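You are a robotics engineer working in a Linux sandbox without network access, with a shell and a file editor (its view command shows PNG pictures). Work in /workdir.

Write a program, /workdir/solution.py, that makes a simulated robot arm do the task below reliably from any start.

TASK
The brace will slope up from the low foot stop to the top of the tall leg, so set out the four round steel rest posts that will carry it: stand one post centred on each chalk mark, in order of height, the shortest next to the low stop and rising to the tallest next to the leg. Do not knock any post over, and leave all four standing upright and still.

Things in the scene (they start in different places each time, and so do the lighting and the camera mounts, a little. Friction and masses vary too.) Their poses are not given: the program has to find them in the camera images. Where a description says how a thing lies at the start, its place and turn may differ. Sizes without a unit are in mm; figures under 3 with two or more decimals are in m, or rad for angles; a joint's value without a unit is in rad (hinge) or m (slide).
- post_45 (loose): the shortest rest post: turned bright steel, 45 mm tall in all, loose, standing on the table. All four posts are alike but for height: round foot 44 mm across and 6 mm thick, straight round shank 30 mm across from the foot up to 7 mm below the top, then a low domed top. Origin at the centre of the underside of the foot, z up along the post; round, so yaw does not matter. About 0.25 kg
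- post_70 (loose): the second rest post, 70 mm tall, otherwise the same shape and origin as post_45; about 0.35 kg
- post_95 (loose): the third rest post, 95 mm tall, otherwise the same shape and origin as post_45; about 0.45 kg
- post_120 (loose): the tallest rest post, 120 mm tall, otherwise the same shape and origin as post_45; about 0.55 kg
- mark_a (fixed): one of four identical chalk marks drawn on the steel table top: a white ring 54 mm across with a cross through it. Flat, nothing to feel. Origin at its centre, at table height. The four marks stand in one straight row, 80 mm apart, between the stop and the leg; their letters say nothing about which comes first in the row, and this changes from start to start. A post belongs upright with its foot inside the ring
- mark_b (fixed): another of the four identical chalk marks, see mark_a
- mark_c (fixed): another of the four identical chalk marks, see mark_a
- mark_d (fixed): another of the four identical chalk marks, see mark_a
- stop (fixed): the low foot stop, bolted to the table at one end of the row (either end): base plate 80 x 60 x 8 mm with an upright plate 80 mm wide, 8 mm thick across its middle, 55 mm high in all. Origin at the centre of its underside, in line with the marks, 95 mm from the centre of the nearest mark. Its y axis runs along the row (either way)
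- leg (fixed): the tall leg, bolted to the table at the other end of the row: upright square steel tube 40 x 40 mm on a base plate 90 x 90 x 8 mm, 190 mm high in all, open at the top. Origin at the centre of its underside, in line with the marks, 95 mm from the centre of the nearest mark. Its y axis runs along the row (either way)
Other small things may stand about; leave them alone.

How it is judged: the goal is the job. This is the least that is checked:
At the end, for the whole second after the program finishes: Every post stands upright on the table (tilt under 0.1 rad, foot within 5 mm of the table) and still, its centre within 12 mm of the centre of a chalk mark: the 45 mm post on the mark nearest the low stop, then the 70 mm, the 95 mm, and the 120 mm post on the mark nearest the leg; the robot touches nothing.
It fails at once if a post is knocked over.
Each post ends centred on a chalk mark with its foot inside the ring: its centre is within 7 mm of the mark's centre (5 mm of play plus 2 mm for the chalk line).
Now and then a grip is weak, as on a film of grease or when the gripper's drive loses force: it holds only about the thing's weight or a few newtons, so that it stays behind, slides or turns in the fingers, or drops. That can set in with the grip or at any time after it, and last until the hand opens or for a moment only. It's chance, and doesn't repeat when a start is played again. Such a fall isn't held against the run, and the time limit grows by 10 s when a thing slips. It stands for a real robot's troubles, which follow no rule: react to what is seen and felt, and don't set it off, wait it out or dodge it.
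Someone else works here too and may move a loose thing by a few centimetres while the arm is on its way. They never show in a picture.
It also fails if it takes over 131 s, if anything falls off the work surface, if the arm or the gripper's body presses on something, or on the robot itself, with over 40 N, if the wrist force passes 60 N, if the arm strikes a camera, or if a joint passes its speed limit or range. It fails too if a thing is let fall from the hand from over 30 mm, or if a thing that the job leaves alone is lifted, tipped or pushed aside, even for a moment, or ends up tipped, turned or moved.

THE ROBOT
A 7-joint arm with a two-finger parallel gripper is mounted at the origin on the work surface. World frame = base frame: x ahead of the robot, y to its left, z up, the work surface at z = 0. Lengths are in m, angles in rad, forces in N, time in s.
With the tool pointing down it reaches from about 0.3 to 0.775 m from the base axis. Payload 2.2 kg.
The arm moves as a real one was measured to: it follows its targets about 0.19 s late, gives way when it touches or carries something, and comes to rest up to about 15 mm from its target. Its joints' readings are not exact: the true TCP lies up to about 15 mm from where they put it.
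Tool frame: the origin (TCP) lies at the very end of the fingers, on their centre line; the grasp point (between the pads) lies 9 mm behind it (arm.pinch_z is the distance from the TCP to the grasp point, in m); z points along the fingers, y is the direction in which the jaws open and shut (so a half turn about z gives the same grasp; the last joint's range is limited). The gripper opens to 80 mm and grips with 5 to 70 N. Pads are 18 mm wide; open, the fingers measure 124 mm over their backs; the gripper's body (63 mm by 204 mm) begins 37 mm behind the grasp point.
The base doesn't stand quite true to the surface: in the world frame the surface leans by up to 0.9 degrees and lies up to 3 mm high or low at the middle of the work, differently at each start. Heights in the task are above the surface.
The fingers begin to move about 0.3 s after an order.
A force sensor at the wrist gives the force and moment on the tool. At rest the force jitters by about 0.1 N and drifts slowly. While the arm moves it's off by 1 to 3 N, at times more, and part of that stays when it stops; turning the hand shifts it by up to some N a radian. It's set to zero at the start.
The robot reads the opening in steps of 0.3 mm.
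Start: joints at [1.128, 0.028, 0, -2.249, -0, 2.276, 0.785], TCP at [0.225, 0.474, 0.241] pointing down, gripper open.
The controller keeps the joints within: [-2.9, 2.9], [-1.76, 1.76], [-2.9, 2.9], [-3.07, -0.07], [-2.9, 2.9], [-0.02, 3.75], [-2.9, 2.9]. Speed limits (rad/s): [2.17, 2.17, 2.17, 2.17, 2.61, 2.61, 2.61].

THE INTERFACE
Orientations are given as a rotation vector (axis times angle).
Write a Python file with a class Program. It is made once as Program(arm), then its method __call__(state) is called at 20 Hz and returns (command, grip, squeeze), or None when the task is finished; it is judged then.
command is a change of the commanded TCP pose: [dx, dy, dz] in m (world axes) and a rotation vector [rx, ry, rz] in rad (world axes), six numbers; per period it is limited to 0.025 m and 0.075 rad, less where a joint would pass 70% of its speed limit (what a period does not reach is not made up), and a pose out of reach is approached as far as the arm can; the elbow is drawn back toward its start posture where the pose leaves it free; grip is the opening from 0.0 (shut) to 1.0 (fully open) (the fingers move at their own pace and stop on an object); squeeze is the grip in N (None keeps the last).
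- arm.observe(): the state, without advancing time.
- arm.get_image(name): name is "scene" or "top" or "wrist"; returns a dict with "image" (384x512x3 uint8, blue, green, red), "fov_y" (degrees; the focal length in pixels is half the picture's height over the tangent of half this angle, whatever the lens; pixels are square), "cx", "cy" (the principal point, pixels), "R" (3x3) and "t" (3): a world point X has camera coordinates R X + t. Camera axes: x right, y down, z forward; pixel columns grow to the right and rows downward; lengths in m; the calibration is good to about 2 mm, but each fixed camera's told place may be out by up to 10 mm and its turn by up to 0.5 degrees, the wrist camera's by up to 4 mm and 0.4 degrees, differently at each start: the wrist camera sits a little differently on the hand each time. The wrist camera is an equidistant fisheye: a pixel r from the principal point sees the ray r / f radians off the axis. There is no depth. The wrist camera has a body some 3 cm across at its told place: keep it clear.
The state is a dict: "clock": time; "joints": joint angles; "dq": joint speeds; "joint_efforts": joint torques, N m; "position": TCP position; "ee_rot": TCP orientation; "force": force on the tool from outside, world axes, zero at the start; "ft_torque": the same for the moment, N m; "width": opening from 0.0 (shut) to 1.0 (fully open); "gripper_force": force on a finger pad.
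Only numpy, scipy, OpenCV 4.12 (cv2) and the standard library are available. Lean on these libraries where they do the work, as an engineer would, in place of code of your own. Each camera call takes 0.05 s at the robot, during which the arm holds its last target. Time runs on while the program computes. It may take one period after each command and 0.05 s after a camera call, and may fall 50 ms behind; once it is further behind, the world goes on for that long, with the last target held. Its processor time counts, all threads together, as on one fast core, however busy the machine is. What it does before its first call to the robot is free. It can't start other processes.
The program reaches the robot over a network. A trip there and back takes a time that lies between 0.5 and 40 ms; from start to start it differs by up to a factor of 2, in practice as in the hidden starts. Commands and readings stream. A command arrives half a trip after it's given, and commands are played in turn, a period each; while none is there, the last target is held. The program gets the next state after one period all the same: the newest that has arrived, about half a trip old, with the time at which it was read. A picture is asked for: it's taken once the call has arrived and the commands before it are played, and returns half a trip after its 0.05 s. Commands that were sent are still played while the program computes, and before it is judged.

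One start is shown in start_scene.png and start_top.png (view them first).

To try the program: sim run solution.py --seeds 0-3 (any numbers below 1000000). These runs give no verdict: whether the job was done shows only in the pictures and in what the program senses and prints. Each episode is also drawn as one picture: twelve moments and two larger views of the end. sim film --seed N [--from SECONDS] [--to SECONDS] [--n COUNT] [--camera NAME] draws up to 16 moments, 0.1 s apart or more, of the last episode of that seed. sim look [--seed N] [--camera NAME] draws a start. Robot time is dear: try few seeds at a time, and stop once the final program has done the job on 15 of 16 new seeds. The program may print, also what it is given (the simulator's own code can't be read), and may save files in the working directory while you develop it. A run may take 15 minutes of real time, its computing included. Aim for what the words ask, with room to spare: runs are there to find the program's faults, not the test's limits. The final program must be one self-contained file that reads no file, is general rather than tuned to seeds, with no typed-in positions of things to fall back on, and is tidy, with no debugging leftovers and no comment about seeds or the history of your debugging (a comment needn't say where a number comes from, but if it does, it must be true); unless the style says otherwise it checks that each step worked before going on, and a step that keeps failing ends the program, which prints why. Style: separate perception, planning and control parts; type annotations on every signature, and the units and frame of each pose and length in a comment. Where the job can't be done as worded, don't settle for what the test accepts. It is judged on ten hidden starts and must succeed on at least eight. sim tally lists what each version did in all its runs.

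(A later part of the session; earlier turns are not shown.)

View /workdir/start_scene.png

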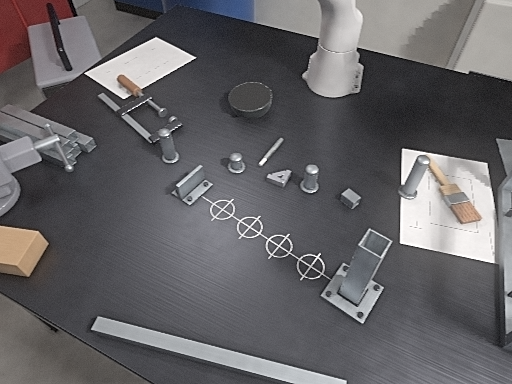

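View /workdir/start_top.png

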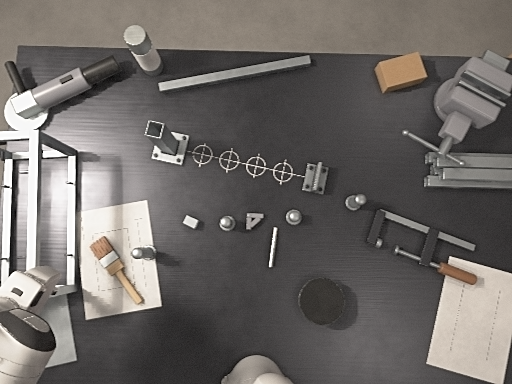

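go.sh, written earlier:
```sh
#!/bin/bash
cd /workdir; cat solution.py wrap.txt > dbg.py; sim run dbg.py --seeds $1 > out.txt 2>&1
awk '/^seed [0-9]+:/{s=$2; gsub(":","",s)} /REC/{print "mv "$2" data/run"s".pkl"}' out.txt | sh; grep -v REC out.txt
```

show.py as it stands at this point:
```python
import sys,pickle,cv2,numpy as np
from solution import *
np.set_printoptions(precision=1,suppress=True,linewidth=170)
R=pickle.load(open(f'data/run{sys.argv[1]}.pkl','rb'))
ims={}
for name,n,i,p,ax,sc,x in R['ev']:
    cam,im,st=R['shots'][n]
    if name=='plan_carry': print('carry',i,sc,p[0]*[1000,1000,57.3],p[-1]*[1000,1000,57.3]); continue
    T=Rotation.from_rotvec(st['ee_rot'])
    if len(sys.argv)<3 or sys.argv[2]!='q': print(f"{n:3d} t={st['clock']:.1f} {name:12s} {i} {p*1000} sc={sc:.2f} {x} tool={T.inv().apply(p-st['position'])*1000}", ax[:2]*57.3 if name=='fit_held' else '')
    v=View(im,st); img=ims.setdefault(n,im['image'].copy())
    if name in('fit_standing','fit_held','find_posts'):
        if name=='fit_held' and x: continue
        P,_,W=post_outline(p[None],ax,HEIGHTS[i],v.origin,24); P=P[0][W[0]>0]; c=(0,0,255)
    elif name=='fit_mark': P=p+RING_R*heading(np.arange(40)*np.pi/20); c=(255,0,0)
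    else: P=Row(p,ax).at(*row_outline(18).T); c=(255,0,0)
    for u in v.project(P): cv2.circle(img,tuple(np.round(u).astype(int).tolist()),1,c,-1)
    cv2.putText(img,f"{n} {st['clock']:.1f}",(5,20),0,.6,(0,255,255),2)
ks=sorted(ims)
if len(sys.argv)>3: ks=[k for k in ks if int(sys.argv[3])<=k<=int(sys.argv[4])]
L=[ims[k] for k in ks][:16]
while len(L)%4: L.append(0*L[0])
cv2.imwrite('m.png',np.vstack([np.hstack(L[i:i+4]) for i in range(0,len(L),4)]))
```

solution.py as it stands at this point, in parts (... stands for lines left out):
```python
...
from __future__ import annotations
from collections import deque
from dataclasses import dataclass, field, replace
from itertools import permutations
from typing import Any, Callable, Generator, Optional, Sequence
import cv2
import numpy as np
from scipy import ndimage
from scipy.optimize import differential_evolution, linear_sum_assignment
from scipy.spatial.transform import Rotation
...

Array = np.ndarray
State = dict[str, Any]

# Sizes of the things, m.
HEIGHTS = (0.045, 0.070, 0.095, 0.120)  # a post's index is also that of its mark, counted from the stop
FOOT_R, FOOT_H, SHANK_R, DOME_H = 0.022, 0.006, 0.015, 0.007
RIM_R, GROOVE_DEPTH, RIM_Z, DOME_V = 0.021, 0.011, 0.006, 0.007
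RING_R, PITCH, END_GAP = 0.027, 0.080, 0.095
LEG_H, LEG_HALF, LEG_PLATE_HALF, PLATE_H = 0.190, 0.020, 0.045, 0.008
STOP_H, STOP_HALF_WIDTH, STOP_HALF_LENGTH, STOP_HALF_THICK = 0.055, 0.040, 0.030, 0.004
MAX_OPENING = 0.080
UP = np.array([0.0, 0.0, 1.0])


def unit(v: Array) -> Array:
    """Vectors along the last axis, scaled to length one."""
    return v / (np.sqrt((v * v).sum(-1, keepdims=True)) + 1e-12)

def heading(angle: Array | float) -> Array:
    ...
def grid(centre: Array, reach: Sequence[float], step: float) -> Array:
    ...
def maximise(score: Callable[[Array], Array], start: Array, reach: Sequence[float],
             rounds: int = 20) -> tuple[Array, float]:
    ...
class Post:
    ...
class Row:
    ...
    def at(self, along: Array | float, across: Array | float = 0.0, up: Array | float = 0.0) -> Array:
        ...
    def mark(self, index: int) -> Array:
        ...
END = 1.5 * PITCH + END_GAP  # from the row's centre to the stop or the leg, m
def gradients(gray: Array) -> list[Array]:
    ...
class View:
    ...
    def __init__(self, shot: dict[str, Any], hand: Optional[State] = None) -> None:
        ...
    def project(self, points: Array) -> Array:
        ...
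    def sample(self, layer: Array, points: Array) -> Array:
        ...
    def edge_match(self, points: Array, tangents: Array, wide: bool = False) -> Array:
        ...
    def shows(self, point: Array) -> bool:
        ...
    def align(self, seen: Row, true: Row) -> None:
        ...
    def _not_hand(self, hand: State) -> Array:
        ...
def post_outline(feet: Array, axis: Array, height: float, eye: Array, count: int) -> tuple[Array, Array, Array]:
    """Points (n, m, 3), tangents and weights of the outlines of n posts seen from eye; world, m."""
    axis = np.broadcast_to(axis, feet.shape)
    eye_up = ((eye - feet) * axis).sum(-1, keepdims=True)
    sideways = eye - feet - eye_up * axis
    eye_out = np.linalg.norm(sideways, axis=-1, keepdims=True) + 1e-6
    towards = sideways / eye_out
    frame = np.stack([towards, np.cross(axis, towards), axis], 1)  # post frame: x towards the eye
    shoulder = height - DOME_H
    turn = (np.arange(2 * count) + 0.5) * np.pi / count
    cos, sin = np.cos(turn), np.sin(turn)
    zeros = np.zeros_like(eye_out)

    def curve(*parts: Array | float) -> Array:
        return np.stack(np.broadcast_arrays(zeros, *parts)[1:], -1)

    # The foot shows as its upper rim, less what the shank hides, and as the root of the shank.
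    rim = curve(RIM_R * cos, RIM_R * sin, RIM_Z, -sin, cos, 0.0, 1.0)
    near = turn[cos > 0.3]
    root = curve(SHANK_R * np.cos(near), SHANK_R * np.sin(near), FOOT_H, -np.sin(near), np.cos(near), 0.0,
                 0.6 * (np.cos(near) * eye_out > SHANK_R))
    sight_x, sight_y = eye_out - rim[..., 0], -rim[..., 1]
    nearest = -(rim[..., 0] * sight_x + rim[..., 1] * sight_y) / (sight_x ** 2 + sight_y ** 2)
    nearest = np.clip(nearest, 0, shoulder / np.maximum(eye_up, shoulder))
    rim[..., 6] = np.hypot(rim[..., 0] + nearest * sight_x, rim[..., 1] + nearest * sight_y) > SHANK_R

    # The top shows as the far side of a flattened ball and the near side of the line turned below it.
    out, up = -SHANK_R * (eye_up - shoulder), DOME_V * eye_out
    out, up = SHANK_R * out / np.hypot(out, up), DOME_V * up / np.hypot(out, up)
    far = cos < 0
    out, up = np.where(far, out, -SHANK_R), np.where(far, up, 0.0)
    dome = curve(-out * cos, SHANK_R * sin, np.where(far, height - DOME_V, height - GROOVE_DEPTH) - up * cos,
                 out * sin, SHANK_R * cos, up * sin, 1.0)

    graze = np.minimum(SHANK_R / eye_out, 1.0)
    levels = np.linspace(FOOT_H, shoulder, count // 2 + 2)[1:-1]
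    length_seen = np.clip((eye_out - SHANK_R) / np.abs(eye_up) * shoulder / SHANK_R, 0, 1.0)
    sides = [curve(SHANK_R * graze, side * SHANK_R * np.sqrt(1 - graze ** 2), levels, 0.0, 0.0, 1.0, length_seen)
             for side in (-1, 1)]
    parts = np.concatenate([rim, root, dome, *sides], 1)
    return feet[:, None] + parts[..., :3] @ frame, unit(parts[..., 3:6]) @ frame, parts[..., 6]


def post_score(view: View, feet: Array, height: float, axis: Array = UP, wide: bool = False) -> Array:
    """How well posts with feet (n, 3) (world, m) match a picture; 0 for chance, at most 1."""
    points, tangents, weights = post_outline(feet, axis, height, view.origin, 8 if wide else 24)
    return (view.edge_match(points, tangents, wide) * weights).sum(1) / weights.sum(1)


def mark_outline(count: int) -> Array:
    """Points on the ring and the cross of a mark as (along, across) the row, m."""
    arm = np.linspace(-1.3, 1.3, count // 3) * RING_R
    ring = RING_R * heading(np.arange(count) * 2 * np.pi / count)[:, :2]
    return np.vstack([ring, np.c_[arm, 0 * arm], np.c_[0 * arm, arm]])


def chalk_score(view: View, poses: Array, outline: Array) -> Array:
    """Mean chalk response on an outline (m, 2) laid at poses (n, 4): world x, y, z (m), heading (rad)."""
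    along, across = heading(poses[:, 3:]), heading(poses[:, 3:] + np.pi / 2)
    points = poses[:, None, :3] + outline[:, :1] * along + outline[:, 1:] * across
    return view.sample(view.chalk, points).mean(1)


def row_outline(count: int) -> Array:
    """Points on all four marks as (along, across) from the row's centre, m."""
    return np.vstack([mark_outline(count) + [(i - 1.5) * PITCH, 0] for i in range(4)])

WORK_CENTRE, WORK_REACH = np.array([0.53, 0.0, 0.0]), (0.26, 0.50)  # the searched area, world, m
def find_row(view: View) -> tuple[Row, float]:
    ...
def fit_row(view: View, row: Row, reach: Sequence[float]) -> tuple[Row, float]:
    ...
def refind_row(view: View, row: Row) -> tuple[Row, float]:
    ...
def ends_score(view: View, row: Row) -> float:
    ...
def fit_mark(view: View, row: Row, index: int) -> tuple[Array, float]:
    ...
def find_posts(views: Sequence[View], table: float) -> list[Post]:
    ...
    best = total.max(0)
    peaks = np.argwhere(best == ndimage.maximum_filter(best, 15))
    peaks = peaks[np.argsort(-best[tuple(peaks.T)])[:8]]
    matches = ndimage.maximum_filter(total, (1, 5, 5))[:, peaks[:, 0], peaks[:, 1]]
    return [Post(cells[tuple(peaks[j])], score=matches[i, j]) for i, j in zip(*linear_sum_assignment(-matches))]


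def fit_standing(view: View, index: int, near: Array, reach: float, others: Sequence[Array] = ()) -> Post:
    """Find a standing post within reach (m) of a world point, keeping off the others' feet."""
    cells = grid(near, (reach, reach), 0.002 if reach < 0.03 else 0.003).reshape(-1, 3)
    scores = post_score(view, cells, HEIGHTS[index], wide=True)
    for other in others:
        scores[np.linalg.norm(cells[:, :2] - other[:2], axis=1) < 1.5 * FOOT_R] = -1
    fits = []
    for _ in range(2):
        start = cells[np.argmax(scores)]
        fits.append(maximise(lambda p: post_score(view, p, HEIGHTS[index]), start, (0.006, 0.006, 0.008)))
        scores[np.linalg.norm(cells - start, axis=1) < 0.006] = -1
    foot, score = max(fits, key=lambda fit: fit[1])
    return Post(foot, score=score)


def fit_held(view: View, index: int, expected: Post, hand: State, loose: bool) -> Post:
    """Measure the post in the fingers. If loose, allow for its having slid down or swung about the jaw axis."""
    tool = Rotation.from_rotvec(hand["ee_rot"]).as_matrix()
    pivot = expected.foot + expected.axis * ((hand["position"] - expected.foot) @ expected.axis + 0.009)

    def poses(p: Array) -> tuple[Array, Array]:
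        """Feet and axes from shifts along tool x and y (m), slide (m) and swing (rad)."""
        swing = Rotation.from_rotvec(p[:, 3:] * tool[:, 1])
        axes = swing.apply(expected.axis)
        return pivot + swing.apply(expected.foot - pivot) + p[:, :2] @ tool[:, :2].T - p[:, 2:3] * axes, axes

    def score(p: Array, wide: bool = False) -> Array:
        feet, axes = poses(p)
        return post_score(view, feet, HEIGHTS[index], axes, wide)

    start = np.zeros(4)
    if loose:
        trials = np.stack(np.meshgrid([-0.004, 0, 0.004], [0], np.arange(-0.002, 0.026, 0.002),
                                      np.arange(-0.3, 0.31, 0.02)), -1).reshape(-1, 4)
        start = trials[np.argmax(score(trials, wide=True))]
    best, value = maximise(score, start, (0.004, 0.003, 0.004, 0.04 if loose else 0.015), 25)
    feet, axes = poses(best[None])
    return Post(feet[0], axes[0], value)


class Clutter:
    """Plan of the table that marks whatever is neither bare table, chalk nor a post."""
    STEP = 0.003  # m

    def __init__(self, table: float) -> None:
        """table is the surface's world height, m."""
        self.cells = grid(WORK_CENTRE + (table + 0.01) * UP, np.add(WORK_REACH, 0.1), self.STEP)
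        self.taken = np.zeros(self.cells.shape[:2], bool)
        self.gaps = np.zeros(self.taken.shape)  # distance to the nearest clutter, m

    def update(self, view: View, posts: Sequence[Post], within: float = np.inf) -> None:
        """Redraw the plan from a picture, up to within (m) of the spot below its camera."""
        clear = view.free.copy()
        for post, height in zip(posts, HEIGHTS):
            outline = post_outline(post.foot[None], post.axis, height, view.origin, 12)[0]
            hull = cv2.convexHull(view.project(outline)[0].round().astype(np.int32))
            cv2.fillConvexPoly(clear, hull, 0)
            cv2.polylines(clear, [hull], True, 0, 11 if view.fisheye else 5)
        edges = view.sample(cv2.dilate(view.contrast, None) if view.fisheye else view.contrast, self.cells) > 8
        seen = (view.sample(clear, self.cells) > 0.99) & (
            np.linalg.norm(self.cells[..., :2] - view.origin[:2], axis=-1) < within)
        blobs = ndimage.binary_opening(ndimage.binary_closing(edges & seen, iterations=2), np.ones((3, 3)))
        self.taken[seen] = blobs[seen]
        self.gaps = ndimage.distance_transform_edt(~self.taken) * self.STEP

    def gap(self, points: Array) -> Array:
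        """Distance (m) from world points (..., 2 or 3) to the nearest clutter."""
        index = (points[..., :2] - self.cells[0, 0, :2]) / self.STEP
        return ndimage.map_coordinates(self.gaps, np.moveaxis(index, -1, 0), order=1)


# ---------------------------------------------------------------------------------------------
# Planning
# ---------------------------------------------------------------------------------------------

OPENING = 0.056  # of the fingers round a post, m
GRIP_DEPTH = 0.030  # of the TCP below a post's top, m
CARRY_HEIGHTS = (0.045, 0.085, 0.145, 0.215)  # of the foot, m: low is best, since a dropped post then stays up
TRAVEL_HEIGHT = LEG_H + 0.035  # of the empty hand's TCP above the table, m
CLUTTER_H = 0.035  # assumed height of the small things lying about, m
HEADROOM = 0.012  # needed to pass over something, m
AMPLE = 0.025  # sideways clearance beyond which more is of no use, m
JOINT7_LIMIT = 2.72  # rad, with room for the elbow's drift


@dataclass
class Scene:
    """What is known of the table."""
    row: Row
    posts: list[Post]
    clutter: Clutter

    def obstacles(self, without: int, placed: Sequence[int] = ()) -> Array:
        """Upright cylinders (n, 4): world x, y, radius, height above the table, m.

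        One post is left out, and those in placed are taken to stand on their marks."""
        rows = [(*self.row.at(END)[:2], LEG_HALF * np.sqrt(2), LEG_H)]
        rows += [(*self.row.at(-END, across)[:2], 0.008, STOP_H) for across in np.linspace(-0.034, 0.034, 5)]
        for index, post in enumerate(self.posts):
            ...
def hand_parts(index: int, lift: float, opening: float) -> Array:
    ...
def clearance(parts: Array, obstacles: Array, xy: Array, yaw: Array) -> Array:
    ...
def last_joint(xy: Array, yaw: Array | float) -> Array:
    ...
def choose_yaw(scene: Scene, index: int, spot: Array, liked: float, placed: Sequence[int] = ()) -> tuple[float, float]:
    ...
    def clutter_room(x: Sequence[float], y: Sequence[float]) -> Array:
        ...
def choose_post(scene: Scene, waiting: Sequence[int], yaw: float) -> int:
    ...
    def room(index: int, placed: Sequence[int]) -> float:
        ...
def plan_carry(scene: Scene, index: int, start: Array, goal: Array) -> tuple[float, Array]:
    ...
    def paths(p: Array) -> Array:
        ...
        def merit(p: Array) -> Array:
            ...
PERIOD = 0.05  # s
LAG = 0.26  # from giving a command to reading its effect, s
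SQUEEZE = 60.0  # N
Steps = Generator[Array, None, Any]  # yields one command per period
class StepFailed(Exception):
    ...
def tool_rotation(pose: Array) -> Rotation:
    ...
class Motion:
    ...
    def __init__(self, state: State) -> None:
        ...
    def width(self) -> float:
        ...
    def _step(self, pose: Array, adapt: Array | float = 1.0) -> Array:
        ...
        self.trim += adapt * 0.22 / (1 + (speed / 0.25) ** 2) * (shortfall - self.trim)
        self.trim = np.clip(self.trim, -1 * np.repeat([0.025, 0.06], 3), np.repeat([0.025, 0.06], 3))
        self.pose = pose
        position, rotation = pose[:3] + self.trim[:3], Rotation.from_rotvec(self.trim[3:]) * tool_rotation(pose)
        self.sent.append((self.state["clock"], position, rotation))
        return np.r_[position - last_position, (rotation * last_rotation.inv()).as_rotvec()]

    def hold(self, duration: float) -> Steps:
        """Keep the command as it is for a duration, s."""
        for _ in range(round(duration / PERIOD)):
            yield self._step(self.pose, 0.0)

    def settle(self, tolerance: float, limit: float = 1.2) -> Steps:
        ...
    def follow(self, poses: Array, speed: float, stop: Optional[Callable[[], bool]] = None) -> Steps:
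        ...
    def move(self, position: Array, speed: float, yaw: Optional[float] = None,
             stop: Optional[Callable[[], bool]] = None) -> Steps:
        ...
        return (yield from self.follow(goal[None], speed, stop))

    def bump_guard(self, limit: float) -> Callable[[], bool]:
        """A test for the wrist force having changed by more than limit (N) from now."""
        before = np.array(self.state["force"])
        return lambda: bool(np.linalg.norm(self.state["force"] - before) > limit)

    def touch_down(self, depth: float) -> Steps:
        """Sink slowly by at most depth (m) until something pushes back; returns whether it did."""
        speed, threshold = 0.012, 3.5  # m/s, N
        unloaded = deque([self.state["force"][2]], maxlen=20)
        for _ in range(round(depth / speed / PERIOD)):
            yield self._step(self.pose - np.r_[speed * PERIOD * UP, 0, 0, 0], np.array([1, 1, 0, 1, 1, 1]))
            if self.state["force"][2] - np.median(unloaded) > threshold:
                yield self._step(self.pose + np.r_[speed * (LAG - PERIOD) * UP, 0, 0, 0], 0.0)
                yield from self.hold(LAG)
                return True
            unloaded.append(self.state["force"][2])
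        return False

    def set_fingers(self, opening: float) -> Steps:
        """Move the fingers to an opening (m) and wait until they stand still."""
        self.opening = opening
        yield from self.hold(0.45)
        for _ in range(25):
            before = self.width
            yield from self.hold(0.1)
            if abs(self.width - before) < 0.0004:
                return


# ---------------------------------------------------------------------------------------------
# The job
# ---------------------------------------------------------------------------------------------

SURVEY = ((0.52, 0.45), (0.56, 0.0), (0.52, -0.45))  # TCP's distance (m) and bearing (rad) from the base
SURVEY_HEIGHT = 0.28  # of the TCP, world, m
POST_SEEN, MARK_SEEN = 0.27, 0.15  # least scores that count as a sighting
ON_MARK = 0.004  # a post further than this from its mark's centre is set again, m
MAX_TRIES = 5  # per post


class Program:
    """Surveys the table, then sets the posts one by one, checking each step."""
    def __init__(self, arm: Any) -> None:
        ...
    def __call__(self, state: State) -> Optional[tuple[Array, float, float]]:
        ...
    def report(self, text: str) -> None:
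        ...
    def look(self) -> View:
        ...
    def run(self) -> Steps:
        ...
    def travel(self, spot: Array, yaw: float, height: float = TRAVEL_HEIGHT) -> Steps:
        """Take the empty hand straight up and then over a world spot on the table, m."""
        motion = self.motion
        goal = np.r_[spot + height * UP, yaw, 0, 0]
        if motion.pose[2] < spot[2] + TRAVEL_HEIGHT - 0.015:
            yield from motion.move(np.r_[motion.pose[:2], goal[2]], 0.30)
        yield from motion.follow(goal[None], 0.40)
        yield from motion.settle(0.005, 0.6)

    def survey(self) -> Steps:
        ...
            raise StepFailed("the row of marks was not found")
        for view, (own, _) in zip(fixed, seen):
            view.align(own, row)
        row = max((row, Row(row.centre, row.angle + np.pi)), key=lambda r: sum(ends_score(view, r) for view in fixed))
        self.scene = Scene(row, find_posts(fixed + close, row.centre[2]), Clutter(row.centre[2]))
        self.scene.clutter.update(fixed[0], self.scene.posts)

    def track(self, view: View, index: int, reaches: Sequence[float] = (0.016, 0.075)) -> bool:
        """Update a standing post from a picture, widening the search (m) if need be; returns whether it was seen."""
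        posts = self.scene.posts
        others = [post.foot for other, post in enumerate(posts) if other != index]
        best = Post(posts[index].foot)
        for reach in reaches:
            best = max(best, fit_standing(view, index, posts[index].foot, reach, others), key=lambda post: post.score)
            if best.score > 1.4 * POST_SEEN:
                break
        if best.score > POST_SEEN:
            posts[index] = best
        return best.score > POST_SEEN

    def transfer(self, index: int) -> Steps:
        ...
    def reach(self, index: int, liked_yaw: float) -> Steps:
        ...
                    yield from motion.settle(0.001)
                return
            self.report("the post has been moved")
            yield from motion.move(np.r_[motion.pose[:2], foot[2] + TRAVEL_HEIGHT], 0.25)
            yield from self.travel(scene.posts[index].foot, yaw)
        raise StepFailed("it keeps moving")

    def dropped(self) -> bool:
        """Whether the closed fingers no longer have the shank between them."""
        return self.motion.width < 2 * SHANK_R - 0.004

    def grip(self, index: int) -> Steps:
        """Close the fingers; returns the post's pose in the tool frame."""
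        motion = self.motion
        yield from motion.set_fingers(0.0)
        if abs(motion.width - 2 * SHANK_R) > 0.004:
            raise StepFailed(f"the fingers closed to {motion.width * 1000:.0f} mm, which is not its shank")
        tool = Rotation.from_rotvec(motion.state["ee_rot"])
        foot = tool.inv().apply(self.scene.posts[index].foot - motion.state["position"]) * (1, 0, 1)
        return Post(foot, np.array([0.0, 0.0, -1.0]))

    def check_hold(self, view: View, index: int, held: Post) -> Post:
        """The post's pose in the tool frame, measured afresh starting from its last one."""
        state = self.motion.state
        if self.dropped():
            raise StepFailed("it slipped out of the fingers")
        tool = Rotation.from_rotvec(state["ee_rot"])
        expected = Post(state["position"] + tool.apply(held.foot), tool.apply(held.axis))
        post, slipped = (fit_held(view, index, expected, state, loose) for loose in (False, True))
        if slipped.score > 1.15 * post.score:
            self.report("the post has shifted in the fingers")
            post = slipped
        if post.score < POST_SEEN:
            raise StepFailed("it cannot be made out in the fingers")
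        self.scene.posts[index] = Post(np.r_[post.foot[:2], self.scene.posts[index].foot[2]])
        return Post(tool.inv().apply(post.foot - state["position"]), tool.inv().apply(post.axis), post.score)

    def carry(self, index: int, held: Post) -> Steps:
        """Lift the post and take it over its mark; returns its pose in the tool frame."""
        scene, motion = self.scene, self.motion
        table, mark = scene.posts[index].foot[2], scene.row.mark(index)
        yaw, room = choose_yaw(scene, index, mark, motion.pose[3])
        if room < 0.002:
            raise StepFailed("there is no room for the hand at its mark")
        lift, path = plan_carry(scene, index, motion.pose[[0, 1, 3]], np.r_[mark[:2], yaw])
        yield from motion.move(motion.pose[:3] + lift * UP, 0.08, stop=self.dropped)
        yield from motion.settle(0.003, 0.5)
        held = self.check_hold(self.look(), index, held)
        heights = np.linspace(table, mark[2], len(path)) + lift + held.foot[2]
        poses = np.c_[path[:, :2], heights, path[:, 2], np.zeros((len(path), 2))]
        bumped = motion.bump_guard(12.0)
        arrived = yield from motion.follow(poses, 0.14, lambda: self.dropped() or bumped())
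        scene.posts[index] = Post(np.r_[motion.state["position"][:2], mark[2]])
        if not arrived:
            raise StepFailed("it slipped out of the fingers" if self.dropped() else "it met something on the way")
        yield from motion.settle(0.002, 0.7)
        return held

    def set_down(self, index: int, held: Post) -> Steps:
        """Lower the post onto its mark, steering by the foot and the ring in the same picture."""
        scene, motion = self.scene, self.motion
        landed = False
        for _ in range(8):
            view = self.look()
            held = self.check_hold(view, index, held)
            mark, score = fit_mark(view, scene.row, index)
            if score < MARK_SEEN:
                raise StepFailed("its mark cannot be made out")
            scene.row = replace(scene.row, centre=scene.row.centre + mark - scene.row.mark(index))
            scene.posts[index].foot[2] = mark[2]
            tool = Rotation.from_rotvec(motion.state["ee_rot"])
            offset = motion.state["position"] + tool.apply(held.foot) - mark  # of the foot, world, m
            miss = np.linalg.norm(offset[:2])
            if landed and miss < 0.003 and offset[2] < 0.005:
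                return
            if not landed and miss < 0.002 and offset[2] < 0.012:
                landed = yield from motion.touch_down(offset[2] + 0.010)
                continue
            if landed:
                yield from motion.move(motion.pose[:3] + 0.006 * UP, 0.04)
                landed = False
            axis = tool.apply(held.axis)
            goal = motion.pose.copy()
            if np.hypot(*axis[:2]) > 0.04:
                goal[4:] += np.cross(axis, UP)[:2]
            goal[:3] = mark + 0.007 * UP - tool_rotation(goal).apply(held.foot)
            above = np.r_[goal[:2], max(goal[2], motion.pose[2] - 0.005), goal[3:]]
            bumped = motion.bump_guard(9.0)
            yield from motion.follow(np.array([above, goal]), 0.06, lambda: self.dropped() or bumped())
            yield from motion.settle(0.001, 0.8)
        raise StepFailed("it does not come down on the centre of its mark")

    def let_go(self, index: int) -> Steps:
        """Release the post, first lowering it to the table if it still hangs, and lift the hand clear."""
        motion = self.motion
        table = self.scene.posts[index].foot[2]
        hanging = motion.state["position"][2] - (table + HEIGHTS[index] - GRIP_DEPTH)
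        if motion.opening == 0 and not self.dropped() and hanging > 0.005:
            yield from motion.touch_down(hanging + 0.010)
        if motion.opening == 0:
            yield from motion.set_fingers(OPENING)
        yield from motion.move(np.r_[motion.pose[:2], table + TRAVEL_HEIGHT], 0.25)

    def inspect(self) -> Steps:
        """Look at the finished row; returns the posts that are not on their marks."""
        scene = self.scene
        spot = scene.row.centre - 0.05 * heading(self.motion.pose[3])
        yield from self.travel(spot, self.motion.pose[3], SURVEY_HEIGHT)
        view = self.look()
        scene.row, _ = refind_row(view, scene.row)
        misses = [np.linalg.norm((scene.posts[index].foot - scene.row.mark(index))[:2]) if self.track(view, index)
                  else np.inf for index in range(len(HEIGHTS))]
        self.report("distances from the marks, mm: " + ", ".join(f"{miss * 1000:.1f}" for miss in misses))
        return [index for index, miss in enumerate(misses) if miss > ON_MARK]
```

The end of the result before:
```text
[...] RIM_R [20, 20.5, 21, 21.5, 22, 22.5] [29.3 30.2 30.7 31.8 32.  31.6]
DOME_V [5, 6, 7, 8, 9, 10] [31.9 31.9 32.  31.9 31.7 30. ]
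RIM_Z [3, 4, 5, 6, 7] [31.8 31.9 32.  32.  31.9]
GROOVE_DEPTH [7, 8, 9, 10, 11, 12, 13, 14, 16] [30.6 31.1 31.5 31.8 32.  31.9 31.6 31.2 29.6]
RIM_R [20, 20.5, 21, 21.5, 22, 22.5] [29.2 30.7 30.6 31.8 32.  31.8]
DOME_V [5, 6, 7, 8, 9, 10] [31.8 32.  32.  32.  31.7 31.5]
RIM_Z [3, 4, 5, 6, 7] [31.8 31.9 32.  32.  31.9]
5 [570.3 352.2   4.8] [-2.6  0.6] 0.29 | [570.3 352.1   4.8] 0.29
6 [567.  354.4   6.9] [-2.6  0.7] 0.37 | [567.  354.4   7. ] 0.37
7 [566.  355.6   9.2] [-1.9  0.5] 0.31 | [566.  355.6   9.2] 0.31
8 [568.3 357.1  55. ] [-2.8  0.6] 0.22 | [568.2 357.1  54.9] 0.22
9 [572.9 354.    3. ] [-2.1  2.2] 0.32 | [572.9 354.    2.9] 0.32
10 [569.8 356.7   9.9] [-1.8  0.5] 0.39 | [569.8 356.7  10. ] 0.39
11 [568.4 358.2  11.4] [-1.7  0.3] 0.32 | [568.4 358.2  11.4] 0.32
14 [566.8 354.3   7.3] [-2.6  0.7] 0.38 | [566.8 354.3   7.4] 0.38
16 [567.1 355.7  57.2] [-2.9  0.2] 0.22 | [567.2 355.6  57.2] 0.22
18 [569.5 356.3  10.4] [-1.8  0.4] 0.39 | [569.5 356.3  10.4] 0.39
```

```bash
cd /workdir; python3 - <<'E'
s=open('solution.py').read()
def rep(a,b,c=1):
    global s
    assert a in s,a
    s=s.replace(a,b)
def cut(a,b,new):
    global s
    i=s.index(a); j=s.index(b,i); s=s[:i]+new+s[j:]
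rep("RIM_R, GROOVE_DEPTH, RIM_Z, DOME_V = 0.021, 0.011, 0.006, 0.007\n","GROOVE_DEPTH = 0.011  # of the dark line turned round each post, below its top\n")
s=s.replace("RIM_R","FOOT_R").replace("RIM_Z","FOOT_H").replace("height - DOME_V","shoulder").replace("DOME_V","DOME_H")
rep('''    return (view.edge_match(points, tangents, wide) * weights).sum(1) / weights.sum(1)
''','''    return (view.edge_match(points, tangents, wide) * weights).sum(1) / weights.sum(1)


def fit_post(view: View, index: int, start: Post) -> Post:
    """Refine a post's place and lean, by a few millimetres and degrees."""
    height = HEIGHTS[index]
    frame = Rotation.align_vectors(start.axis, UP)[0].as_matrix().T

    def poses(p: Array) -> tuple[Array, Array]:
        """Feet and axes from the shift of the middle (3, m) and the lean (2, rad) in the post's frame."""
        axes = unit(np.c_[p[:, 3:], np.ones(len(p))]) @ frame
        return start.foot + p[:, :3] @ frame + (start.axis - axes) * height / 2, axes

    def score(p: Array) -> Array:
        feet, axes = poses(p)
        return post_score(view, feet, height, axes)

    best, value = maximise(score, np.zeros(5), (0.005, 0.005, 0.009, 0.05, 0.05), 24)
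    feet, axes = poses(best[None])
    return Post(feet[0], axes[0], value)
''')
cut("def fit_standing(","class Clutter",'''def fit_standing(view: View, index: int, last: Post, reach: float, others: Sequence[Post]) -> Post:
    """Find a standing post within reach (m) of where it was last seen, keeping off the other posts."""
    cells = grid(last.foot, (reach, reach), 0.003).reshape(-1, 3)
    scores = post_score(view, cells, HEIGHTS[index], last.axis, wide=True)
    for other in others:
        scores[np.linalg.norm(cells[:, :2] - other.foot[:2], axis=1) < 1.5 * FOOT_R] = -1
    starts = [cells[np.argmax(scores)]]
    if np.linalg.norm(starts[0] - last.foot) > 0.004:
        starts.append(last.foot)
    return max((fit_post(view, index, Post(start, last.axis)) for start in starts), key=lambda post: post.score)


def fit_held(view: View, index: int, expected: Post, hand: State) -> Post:
    """Measure the post in the fingers, where it may have slid down or swung about the jaw axis."""
    jaw_axis = Rotation.from_rotvec(hand["ee_rot"]).apply([0, 1, 0])
    pivot = expected.foot + expected.axis * ((hand["position"] - expected.foot) @ expected.axis + PAD_CENTRE)
    shift, slide, swing = (a.reshape(-1, 1) for a in np.meshgrid(
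        np.arange(-0.006, 0.007, 0.003), np.arange(-0.004, 0.026, 0.002), np.arange(-0.24, 0.25, 0.02)))
    turns = Rotation.from_rotvec(swing * jaw_axis)
    axes = turns.apply(expected.axis)
    feet = pivot + turns.apply(expected.foot - pivot) + shift * np.cross(jaw_axis, axes) - slide * axes
    best = np.argmax(post_score(view, feet, HEIGHTS[index], axes, wide=True))
    steady, slipped = (fit_post(view, index, start) for start in (expected, Post(feet[best], axes[best])))
    return slipped if slipped.score > 1.1 * steady.score else steady


def standing_miss(view: View, post: Post, mark: Array) -> float:
    """Distance (m) from a mark's world centre to a standing post, free of the picture's depth error."""
    sight = post.foot - view.origin
    return float(np.linalg.norm(view.origin + sight * (mark[2] - view.origin[2]) / sight[2] - mark))


''')
rep("MAX_OPENING = 0.080\n","MAX_OPENING, PAD_CENTRE = 0.080, 0.009  # of the fingers; the pads' centre lies behind the TCP\n")
rep("OPENING = 0.056 ","OPENING = 0.060 ")
cut("    def touch_down(","    def set_fingers",'''    def touch_down(self, gap: float) -> Steps:
        """Sink until the table, about gap (m) below the load, takes its weight; returns whether it did."""
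        speed, threshold, give = 0.022, 2.5, 0.025  # m/s; N; how far the arm may yield before it is felt, m
        hanging = deque([self.state["force"][2]], maxlen=60)
        for _ in range(round((gap + give) / speed / PERIOD)):
            yield self._step(self.pose - np.r_[speed * PERIOD * UP, 0, 0, 0], np.array([1, 1, 0, 1, 1, 1]))
            if self.state["force"][2] - np.percentile(hanging, 25) > threshold:
                yield from self.hold(LAG + 0.1)
                return True
            hanging.append(self.state["force"][2])
        return False

''')
rep('''    def hold(self, duration''','''    def resync(self) -> None:
        """Want the height the TCP is at, without changing the command."""
        rise = self.state["position"][2] - self.pose[2]
        self.pose = self.pose + np.r_[rise * UP, 0, 0, 0]
        self.trim[2] -= rise

    def hold(self, duration''')
rep('''                yield from self.hold(LAG + 0.1)
''','''                yield from self.hold(LAG + 0.1)
                self.resync()
''')
rep("POST_SEEN, MARK_SEEN = 0.27, 0.15","POST_SEEN, MARK_SEEN = 0.16, 0.15")
rep('''    clutter: Clutter

''','''    clutter: Clutter
    upright: Array = field(default_factory=lambda: 1e-3 * UP)  # weighted sum of standing posts' world axes

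    @property
    def lean(self) -> Array:
        """Turn about world x and y (rad) that sets the tool square to the table."""
        return np.cross(UP, unit(self.upright))[:2]

''')
cut("    def track(","    def dropped(",'''    def track(self, view: View, index: int, reach: float = 0.066) -> bool:
        """Update a standing post from a picture, searching within reach (m); returns whether it was seen."""
        posts = self.scene.posts
        last = Post(posts[index].foot, unit(self.scene.upright))
        post = fit_standing(view, index, last, reach, posts[:index] + posts[index + 1:])
        if post.score > POST_SEEN:
            posts[index] = post
        return post.score > POST_SEEN

    def transfer(self, index: int) -> Steps:
        """Move one post onto its mark."""
        yield from self.reach(index)
        held = yield from self.grip(index)
        held = yield from self.carry(index, held)
        yield from self.set_down(index, held)
        yield from self.let_go(index)

    def reach(self, index: int) -> Steps:
        """Bring the open fingers down round a post, following it if it has been moved."""
        scene, motion = self.scene, self.motion
        yaw, _ = choose_yaw(scene, index, scene.row.mark(index), motion.pose[3])
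        yaw, _ = choose_yaw(scene, index, scene.posts[index].foot, yaw)
        for _ in range(4):
            yield from self.travel(scene.posts[index].foot, yaw)
            view = self.look()
            if not self.track(view, index):
                raise StepFailed("it is not where it was last seen")
            foot = scene.posts[index].foot
            for other, post in enumerate(scene.posts):
                if other != index and np.linalg.norm(post.foot - foot) < 0.17 and view.shows(post.foot):
                    self.track(view, other)
            scene.clutter.update(view, scene.posts, within=0.17)
            yaw, room = choose_yaw(scene, index, foot, motion.pose[3])
            if room < 0.002:
                raise StepFailed("there is no room for the hand")
            if np.linalg.norm(foot[:2] - motion.pose[:2]) > 0.015 or abs(yaw - motion.pose[3]) > 0.12:
                yield from self.travel(foot, yaw)
            if (yield from self.descend(index, yaw)):
                return
            self.report("the post has been moved")
        raise StepFailed("it keeps moving")

    def descend(self, index: int, yaw: float) -> Steps:
        """Go down round a post in two stages, looking after each; returns False if it is no longer below."""
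        scene, motion = self.scene, self.motion

        def over_post(height: float) -> Array:
            """Pose on the post's axis, height (m) above its foot."""
            post = scene.posts[index]
            return np.r_[post.foot + height * post.axis, yaw, scene.lean]

        for height, speed, leeway in ((HEIGHTS[index] + 0.014, 0.20, 0.012), (HEIGHTS[index] - GRIP_DEPTH, 0.06, 0.008)):
            if not (yield from motion.follow(over_post(height)[None], speed, motion.bump_guard(6.0))):
                raise StepFailed("the hand bumped into something on its way down")
            yield from motion.settle(0.003, 0.8)
            if not self.track(self.look(), index) or np.linalg.norm((over_post(height) - motion.pose)[:2]) > leeway:
                return False
            scene.upright = scene.upright + HEIGHTS[index] ** 2 * scene.posts[index].axis
        if np.linalg.norm(over_post(height)[:3] - motion.state["position"]) > 0.003:
            yield from motion.follow(over_post(height)[None], 0.03)
            yield from motion.settle(0.0015, 0.8)
        return True

''')
rep("goal = np.r_[spot + height * UP, yaw, 0, 0]","goal = np.r_[spot + height * UP, yaw, motion.pose[4:]]")
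rep('''        foot = tool.inv().apply(self.scene.posts[index].foot - motion.state["position"]) * (1, 0, 1)
        return Post(foot, np.array([0.0, 0.0, -1.0]))
''','''        post = self.scene.posts[index]  # the pads have centred it between them
        return Post(tool.inv().apply(post.foot - motion.state["position"]) * (1, 0, 1),
                    unit(tool.inv().apply(post.axis) * (1, 0, 1)))
''')
cut("        post, slipped = (fit_held","        if post.score < POST_SEEN",'''        post = fit_held(view, index, expected, state)
        if np.linalg.norm(post.foot - expected.foot) > 0.005:
            self.report("the post has shifted in the fingers")
''')
rep("        if post.score < POST_SEEN:\n            raise StepFailed(\"it cannot be made","        if post.score < 0.75 * POST_SEEN:  # the fingers hide some of it\n            raise StepFailed(\"it cannot be made")
rep("np.zeros((len(path), 2))]","np.tile(motion.pose[4:], (len(path), 1))]")
rep('''            miss = np.linalg.norm(offset[:2])
            if landed and miss < 0.003 and offset[2] < 0.005:
                return
            if not landed and miss < 0.002 and offset[2] < 0.012:
                landed = yield from motion.touch_down(offset[2] + 0.010)
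''','''            if landed and standing_miss(view, Post(mark + offset), mark) < 0.003 and offset[2] < 0.006:
                return
            if not landed and np.linalg.norm(offset[:2]) < 0.003 and offset[2] < 0.016:
                landed = yield from motion.touch_down(offset[2], -offset[:2])
''')
rep('''    def touch_down(self, gap: float) -> Steps:
        """Sink until the table, about gap (m) below the load, takes its weight; returns whether it did."""
''','''    def touch_down(self, gap: float, shift: Array) -> Steps:
        """Sink until the table, about gap (m) below the load, takes its weight; returns whether it did.

        shift is a last small correction in world x and y (m) of where the TCP is now."""
        self.pose = np.r_[self.state["position"][:2] + shift, self.pose[2:]]
''')
rep("motion.touch_down(hanging + 0.010)","motion.touch_down(hanging, np.zeros(2))")
rep("motion.pose[:3] + 0.006 * UP, 0.04)","motion.pose[:3] + 0.015 * UP, 0.05)\n                yield from motion.settle(0.003, 0.8)")
rep('''            axis = tool.apply(held.axis)
            goal = motion.pose.copy()
            if np.hypot(*axis[:2]) > 0.04:
                goal[4:] += np.cross(axis, UP)[:2]
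            goal[:3] = mark + 0.007 * UP''','''            goal = motion.pose.copy()
            tilt = np.cross(tool_rotation(goal).apply(held.axis), unit(scene.upright))[:2]
            if np.linalg.norm(tilt) > 0.04:
                goal[4:] += tilt
            goal[:3] = mark + 0.009 * UP''')
rep("yield from motion.settle(0.001, 0.8)","yield from motion.settle(0.0015, 0.8)")
cut("        misses = [","        self.report(\"dist",'''        misses = [standing_miss(view, scene.posts[index], fit_mark(view, scene.row, index)[0])
                  if self.track(view, index) else np.inf for index in range(len(HEIGHTS))]
''')
open('solution.py','w').write(s)
w=open('wrap.txt').read().replace("a[3] if name=='fit_standing' else a[4]","None")
open('wrap.txt','w').write(w)
w=open('show.py').read().replace("if name=='fit_held' else ''","if name in('fit_held','fit_standing') else ''")
open('show.py','w').write(w)
E
./go.sh 0-1; python3 show.py 0
```

```text
seed 0: stopped at 151.01 s: out of time (151.01 s, 11.84 s of it while the program computed)
  peaks (forces smoothed over 0.04 s; joint_speed as a share of its limit): {'wrist_N': 14.5, 'joint_speed': 0.55}
  printed:
      31.6 s  the 120 mm post is set
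      56.9 s  the 95 mm post: it does not come down on the centre of its mark
      81.2 s  the 95 mm post: it does not come down on the centre of its mark
     101.0 s  the 95 mm post is set
     111.4 s  the post has shifted in the fingers
     114.3 s  the post has shifted in the fingers
     115.6 s  the 70 mm post: it slipped out of the fingers
     124.3 s  the post has been moved
     130.4 s  the post has been moved
     135.5 s  the 70 mm post: the hand bumped into something on its way down
     142.9 s  the post has been moved
     149.1 s  the post has been moved
seed 1: ran (81.38 s, 5.97 s of it while the program computed)
  peaks (forces smoothed over 0.04 s; joint_speed as a share of its limit): {'wrist_N': 16.32, 'joint_speed': 0.55}
  printed:
      16.8 s  the 120 mm post: the fingers closed to 24 mm, which is not its shank
      23.7 s  the post has been moved
      32.0 s  the 120 mm post: the fingers closed to 1 mm, which is not its shank
      38.9 s  the 120 mm post: the hand bumped into something on its way down
      46.9 s  the 120 mm post: the fingers closed to 1 mm, which is not its shank
      57.4 s  the post has shifted in the fingers
      63.8 s  the post has shifted in the fingers
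      66.9 s  the post has shifted in the fingers
      70.2 s  the post has shifted in the fingers
      73.6 s  the post has shifted in the fingers
      74.9 s  the post has shifted in the fingers
      76.5 s  the 120 mm post: it does not come down on the centre of its mark
      80.0 s  giving up: the 120 mm post could not be set in 5 tries
seed 0 drawn, picture: /workdir/pics/film_21_0.png
seed 1 drawn, picture: /workdir/pics/film_21_1.png
2 run
  4 t=6.7 refind_row   -1 [659.  -30.4  10.6] sc=0.31 None tool=[  91.6 -255.9  269. ] 
  4 t=6.7 refind_row   -1 [650.  -31.2  10.7] sc=0.50 None tool=[  83.8 -251.3  268.9] 
  4 t=6.7 refind_row   -1 [643.2 -28.5   2.5] sc=0.42 None tool=[  76.6 -250.8  277.2] 
  4 t=6.7 find_posts   0 [462.  176.   10.7] sc=0.23 None tool=[-175.  -357.3  271.8] 
  4 t=6.7 find_posts   1 [438.  -52.   10.7] sc=0.26 None tool=[ -98.5 -141.2  270.6] 
  4 t=6.7 find_posts   2 [ 450.  -244.    10.7] sc=0.26 None tool=[ -5.   26.9 269.2] 
  4 t=6.7 find_posts   3 [562.  348.   10.7] sc=0.21 None tool=[-158.9 -555.6  272.1] 
  5 t=12.4 fit_standing 3 [569.9 352.3   1.8] sc=0.30 None tool=[ -0.2  -9.2 234.7] [-2.9  1. ]
  6 t=14.3 fit_standing 3 [567.5 354.6   9.5] sc=0.33 None tool=[  2.2   1.  125.7] [-1.9  0.4]
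  7 t=16.0 fit_standing 3 [566.5 355.9  10.9] sc=0.31 None tool=[-0.6 -2.8 89.6] [-1.6  0.3]
carry 3 0.045 [564.6 355.2 -25.3] [643.8  88.6 -71.8]
  8 t=18.4 fit_held     3 [568.3 357.7  52. ] sc=0.23 None tool=[-2.4 -0.  92. ] [-2.9  0.4]
  9 t=22.9 fit_held     3 [645.9  92.   57.8] sc=0.23 None tool=[-2.   0.4 90.3] [-2.6  0. ]
  9 t=22.9 fit_mark     3 [647.   96.2   8.9] sc=0.26 None tool=[ -6.1  -0.4 139.1] 
 10 t=24.4 fit_held     3 [646.7  94.4  16.1] sc=0.23 None tool=[-0.6  0.8 91.1] [-2.3  1.4]
 10 t=24.4 fit_mark     3 [646.6  96.9  10.9] sc=0.29 None tool=[-3.1  0.1 96.2] 
 11 t=25.6 fit_held     3 [649.5  99.    8.1] sc=0.23 None tool=[-1.8  0.1 91. ] [-2.7  0.8]
 11 t=25.6 fit_mark     3 [646.5  97.4  10.5] sc=0.28 None tool=[-1.1  3.3 88.5] 
 12 t=27.9 fit_held     3 [645.8  96.1  19.6] sc=0.22 None tool=[-0.7  0.1 90.7] [-2.4  1.3]
 12 t=27.9 fit_mark     3 [646.7  97.   10.6] sc=0.27 None tool=[-1.5 -0.8 99.7] 
 13 t=29.6 fit_held     3 [644.4  97.8   7.8] sc=0.26 None tool=[-1.9  0.1 91.1] [-2.6  0.9]
 13 t=29.6 fit_mark     3 [646.4  97.6  10. ] sc=0.30 None tool=[-1.1 -1.8 89. ] 
 14 t=33.9 fit_standing 2 [ 443.8 -240.3    1.6] sc=0.29 None tool=[ -7.4  10.3 234.4] [0.3 1.4]
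 15 t=35.9 fit_standing 2 [ 445.6 -235.5    5.1] sc=0.37 None tool=[ -2.9   2.6 105.6] [-0.4  0.4]
 16 t=37.3 fit_standing 2 [ 445.9 -234.     4.3] sc=0.31 None tool=[-1.7  1.3 64.3] [-0.6  0.7]
carry 2 0.045 [ 445.1 -235.   -79.8] [650.5  17.7 -81. ]
 17 t=39.7 fit_held     2 [ 445.6 -233.6   48.9] sc=0.19 None tool=[-2.4  1.3 65.2] [-1.3  1.8]
 18 t=43.4 fit_held     2 [649.8  18.3  54.3] sc=0.22 None tool=[-2.5  2.3 65.3] [-1.   0.7]
 18 t=43.4 fit_mark     2 [649.8  16.3   8.7] sc=0.33 None tool=[ -1.    3.6 110.9] 
 19 t=44.8 fit_held     2 [650.  13.  17.] sc=0.19 None tool=[ 0.1  2.8 65.3] [-0.6  2.7]
 19 t=44.8 fit_mark     2 [649.3  17.2   9.9] sc=0.27 None tool=[-4.2  3.  72.4] 
 20 t=46.2 fit_held     2 [652.4  16.7  18.1] sc=0.18 None tool=[ 0.2  2.  65. ] [-1.3  3.2]
 20 t=46.2 fit_mark     2 [649.4  17.2  10.2] sc=0.27 None tool=[-0.9  5.  72.8] 
 21 t=47.4 fit_held     2 [650.3  17.5  18.7] sc=0.18 None tool=[ 0.4  1.8 65. ] [-1.2  0.3]
 21 t=47.4 fit_mark     2 [649.1  17.4   9.1] sc=0.28 None tool=[ 0.7  3.3 74.6] 
 22 t=49.0 fit_held     2 [645.2  20.1   8.2] sc=0.20 None tool=[-2.   2.  64.7] [-1.1 -1.6]
 22 t=49.0 fit_mark     2 [648.9  17.7   9.7] sc=0.28 None tool=[ 1.  -1.3 63.3] 
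 23 t=51.7 fit_held     2 [647.1  18.4  19.7] sc=0.18 None tool=[-2.6  2.  65.3] [-0.7 -1.6]
 23 t=51.7 fit_mark     2 [649.1  17.1   9.7] sc=0.28 None tool=[-0.7  0.4 75.3] 
 24 t=53.2 fit_held     2 [647.1  14.7   8.8] sc=0.19 None tool=[-1.6  2.2 64.1] [-0.4 -1.6]
 24 t=53.2 fit_mark     2 [648.7  17.2   9.9] sc=0.26 None tool=[-3.8  0.1 63.1] 
 25 t=55.4 fit_held     2 [647.6  18.6  18.7] sc=0.18 None tool=[-2.5  1.8 64.9] [-0.6 -1.8]
 25 t=55.4 fit_mark     2 [649.   17.1   9.4] sc=0.27 None tool=[-0.6  0.8 74.2] 
 26 t=59.8 fit_standing 2 [649.8  11.4   0.4] sc=0.25 None tool=[ 14.9   6.5 233.2] [-1.8  1.1]
 26 t=59.8 fit_standing 3 [644.9  93.1   1. ] sc=0.25 None tool=[-66.5  -1.6 235.6] [-1.6  1.8]
 27 t=61.6 fit_standing 2 [648.2  15.2   8. ] sc=0.33 None tool=[-1.  -0.9 99.4] [-1.3  1. ]
 28 t=63.0 fit_standing 2 [647.6  17.1   7.8] sc=0.27 None tool=[-1.4 -1.3 63.5] [-1.   0.8]
carry 2 0.045 [646.8  16.3 -84.3] [649.   17.1 -83.8]
 29 t=65.3 fit_held     2 [650.   18.4  50. ] sc=0.23 None tool=[-2.5  0.3 68.4] [-1.7  0.6]
 30 t=66.2 fit_held     2 [648.3  18.4  53.4] sc=0.25 None tool=[-2.5  0.7 68.7] [-1.8  0.4]
 30 t=66.2 fit_mark     2 [650.   16.6   8.6] sc=0.33 None tool=[ -1.    0.2 113.5] 
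 31 t=68.1 fit_held     2 [649.6  15.6  19.5] sc=0.22 None tool=[-2.2  0.5 67.9] [-1.9  0.7]
 31 t=68.1 fit_mark     2 [649.4  17.3   9.9] sc=0.27 None tool=[-4.   0.7 77.5] 
 32 t=69.3 fit_held     2 [649.4  15.    7.5] sc=0.22 None tool=[-1.7  1.  68.5] [-1.7  1.9]
 32 t=69.3 fit_mark     2 [649.2  17.6   9.9] sc=0.28 None tool=[-4.3  0.8 66.1] 
 33 t=71.6 fit_held     2 [648.6  17.6  18.2] sc=0.23 None tool=[-2.3  0.5 69.6] [-1.6  1.6]
 33 t=71.6 fit_mark     2 [649.5  17.3   9.8] sc=0.29 None tool=[-2.1 -0.2 77.9] 
 34 t=73.3 fit_held     2 [646.2  16.8   7.2] sc=0.24 None tool=[-1.9  0.9 69. ] [-1.5  1.9]
 34 t=73.3 fit_mark     2 [649.2  17.5  10.3] sc=0.29 None tool=[-2.2 -2.2 65.9] 
 35 t=75.5 fit_held     2 [650.6  14.8  20.2] sc=0.21 None tool=[ 0.3  0.1 68.7] [-2.  3.]
 35 t=75.5 fit_mark     2 [649.5  17.2   9.6] sc=0.28 None tool=[-2.3  1.1 79.3] 
 36 t=77.1 fit_held     2 [645.4  19.5   7.3] sc=0.24 None tool=[-1.6  1.1 68.7] [-1.3  1.9]
 36 t=77.1 fit_mark     2 [649.4  17.6  10. ] sc=0.30 None tool=[ 0.7 -2.7 66.1] 
 37 t=79.7 fit_held     2 [649.3  18.8  19.5] sc=0.21 None tool=[-2.1  0.3 69.3] [-2.   1.9]
 37 t=79.7 fit_mark     2 [649.6  17.3   9.9] sc=0.28 None tool=[-0.6  0.3 78.9] 
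 38 t=84.1 fit_standing 2 [648.   11.2   0.9] sc=0.25 None tool=[  4.7   6.  233.7] [-1.9  1.5]
 38 t=84.1 fit_standing 3 [645.1  93.7  -0.9] sc=0.24 None tool=[-77.7  -0.2 234.8] [-1.4  2.2]
 39 t=85.8 fit_standing 2 [645.6  15.2   7.9] sc=0.32 None tool=[-2.1  1.6 99.7] [-1.1  0.9]
 40 t=87.4 fit_standing 2 [645.4  17.    8.1] sc=0.27 None tool=[-3.  -1.2 65.6] [-1.1  0.7]
carry 2 0.045 [644.1  17.8 -84.4] [649.6  17.3 -83.8]
 41 t=90.4 fit_held     2 [646.6  17.4  52. ] sc=0.22 None tool=[-0.2  0.8 64.7] [-0.7  0.9]
 42 t=91.7 fit_held     2 [646.9  17.6  54.7] sc=0.23 None tool=[-0.4  1.9 65.6] [-1.1  0.7]
 42 t=91.7 fit_mark     2 [650.   16.4   9.4] sc=0.33 None tool=[  0.5  -0.1 111. ] 
 43 t=93.1 fit_held     2 [649.8  17.2  17.9] sc=0.20 None tool=[-0.4  1.6 65.6] [-1.   0.8]
 43 t=93.1 fit_mark     2 [649.6  17.1  10.3] sc=0.27 None tool=[-0.5  2.  73.2] 
 44 t=94.5 fit_held     2 [652.2  16.    8.5] sc=0.17 None tool=[ 0.4  1.7 64.3] [-1.   0.7]
 44 t=94.5 fit_mark     2 [649.3  17.4  10.2] sc=0.28 None tool=[-1.3  4.4 62.5] 
 45 t=97.3 fit_held     2 [648.3  17.9  19.5] sc=0.20 None tool=[-0.3  1.  65.3] [-1.3  0.7]
 45 t=97.3 fit_mark     2 [649.5  17.5   9.8] sc=0.28 None tool=[ 0.1 -0.  75. ] 
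 46 t=99.0 fit_held     2 [647.3  17.2   8.5] sc=0.22 None tool=[ 0.5  1.6 64.3] [-0.9  0.7]
 46 t=99.0 fit_mark     2 [649.3  17.8   9.8] sc=0.30 None tool=[ 0.1 -0.5 63. ] 
 47 t=102.9 fit_standing 1 [440.7 -44.2   1.9] sc=0.28 None tool=[ -8.1   3.1 233.9] [-1.9  0.9]
 48 t=107.6 fit_standing 1 [435.6 -41.8   7.1] sc=0.31 None tool=[-5.4 -2.2 76.9] [-1.3 -0.2]
 49 t=109.1 fit_standing 1 [435.7 -40.7   6.8] sc=0.26 None tool=[ 2.  -1.4 38.6] [-1.8 -0.3]
carry 1 0.045 [434.7 -41.9  -0.4] [653.4 -62.   70.7]
 50 t=111.4 fit_held     1 [435.6 -41.5  47.3] sc=0.16 None tool=[-0.9 -0.6 44. ] [-2.7 -1.4]
 51 t=114.3 fit_held     1 [654.8 -66.7  48.4] sc=0.22 None tool=[-3.9  0.7 49.9] [-2.  -2.1]
 51 t=114.3 fit_mark     1 [652.7 -70.2   9.1] sc=0.27 None tool=[-7.6 -1.1 89.2] 
 53 t=119.1 fit_standing 1 [654.7 -85.9   0.1] sc=0.26 None tool=[ -5.8   1.6 234.7] [-2.9 -2.3]
 53 t=119.1 fit_standing 2 [645.5   3.7   0.8] sc=0.30 None tool=[ 71.2 -44.8 229. ] [-1.4  0.3]
 54 t=122.5 fit_standing 1 [653.5 -82.7  -8.8] sc=0.23 None tool=[ 6.7 -4.6 91.2] [-2.  -1.8]
 55 t=124.3 fit_standing 1 [654.3 -87.8 -17. ] sc=0.11 None tool=[-2.6  1.  48.5] [-1.5  1.7]
 56 t=126.6 fit_standing 1 [653.8 -87.5 -12.2] sc=0.28 None tool=[ -5.1  -2.  228.2] [-3.5 -2.5]
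 56 t=126.6 fit_standing 2 [644.7   4.3  -8.2] sc=0.34 None tool=[ 77.1 -43.8 223.4] [-2.3  1.5]
 57 t=130.4 fit_standing 1 [663.3 -93.8 -21.1] sc=0.23 None tool=[-2.7  9.7 91.6] [-1.8 -2.4]
 58 t=132.7 fit_standing 1 [659.  -91.4 -29.8] sc=0.29 None tool=[  5.7  -8.8 233. ] [-2.1 -2.5]
 58 t=132.7 fit_standing 2 [646.9   3.9 -17. ] sc=0.32 None tool=[101.4  -4.3 219.2] [-1.7  3.3]
 59 t=134.6 fit_standing 1 [662.8 -94.6 -20.7] sc=0.18 None tool=[-0.6  4.5 72.9] [ 0.2 -2.4]
 60 t=137.8 fit_standing 1 [657.5 -92.  -29.7] sc=0.31 None tool=[  7.2  -9.3 231.6] [ 1.7 -0.5]
 60 t=137.8 fit_standing 2 [651.8  16.6 -25.9] sc=0.36 None tool=[110.8  23.8 226.8] [-2.  -2.6]
 61 t=141.1 fit_standing 1 [660.8 -96.1 -20.6] sc=0.21 None tool=[-3.  -3.6 77.5] [-0.9 -1.2]
 62 t=142.9 fit_standing 1 [659.9 -92.3 -11.6] sc=0.14 None tool=[ 6.5 -2.6 38.3] [ 0.5 -1.2]
 63 t=145.3 fit_standing 1 [656.2 -90.8 -29.6] sc=0.29 None tool=[  7.9  -6.2 234.2] [ 1.7 -0.8]
 63 t=145.3 fit_standing 2 [648.4  17.6 -34.9] sc=0.41 None tool=[115.5   9.2 238.7] [-0.6 -2.6]
 64 t=147.3 fit_standing 1 [662.7 -95.6 -20.7] sc=0.23 None tool=[-4.4  2.1 76.1] [ 1.1 -0.4]
 65 t=149.1 fit_standing 1 [660.3 -91.2 -11.8] sc=0.14 None tool=[ 7.2 -6.  38.3] [ 1.8 -1.5]
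```

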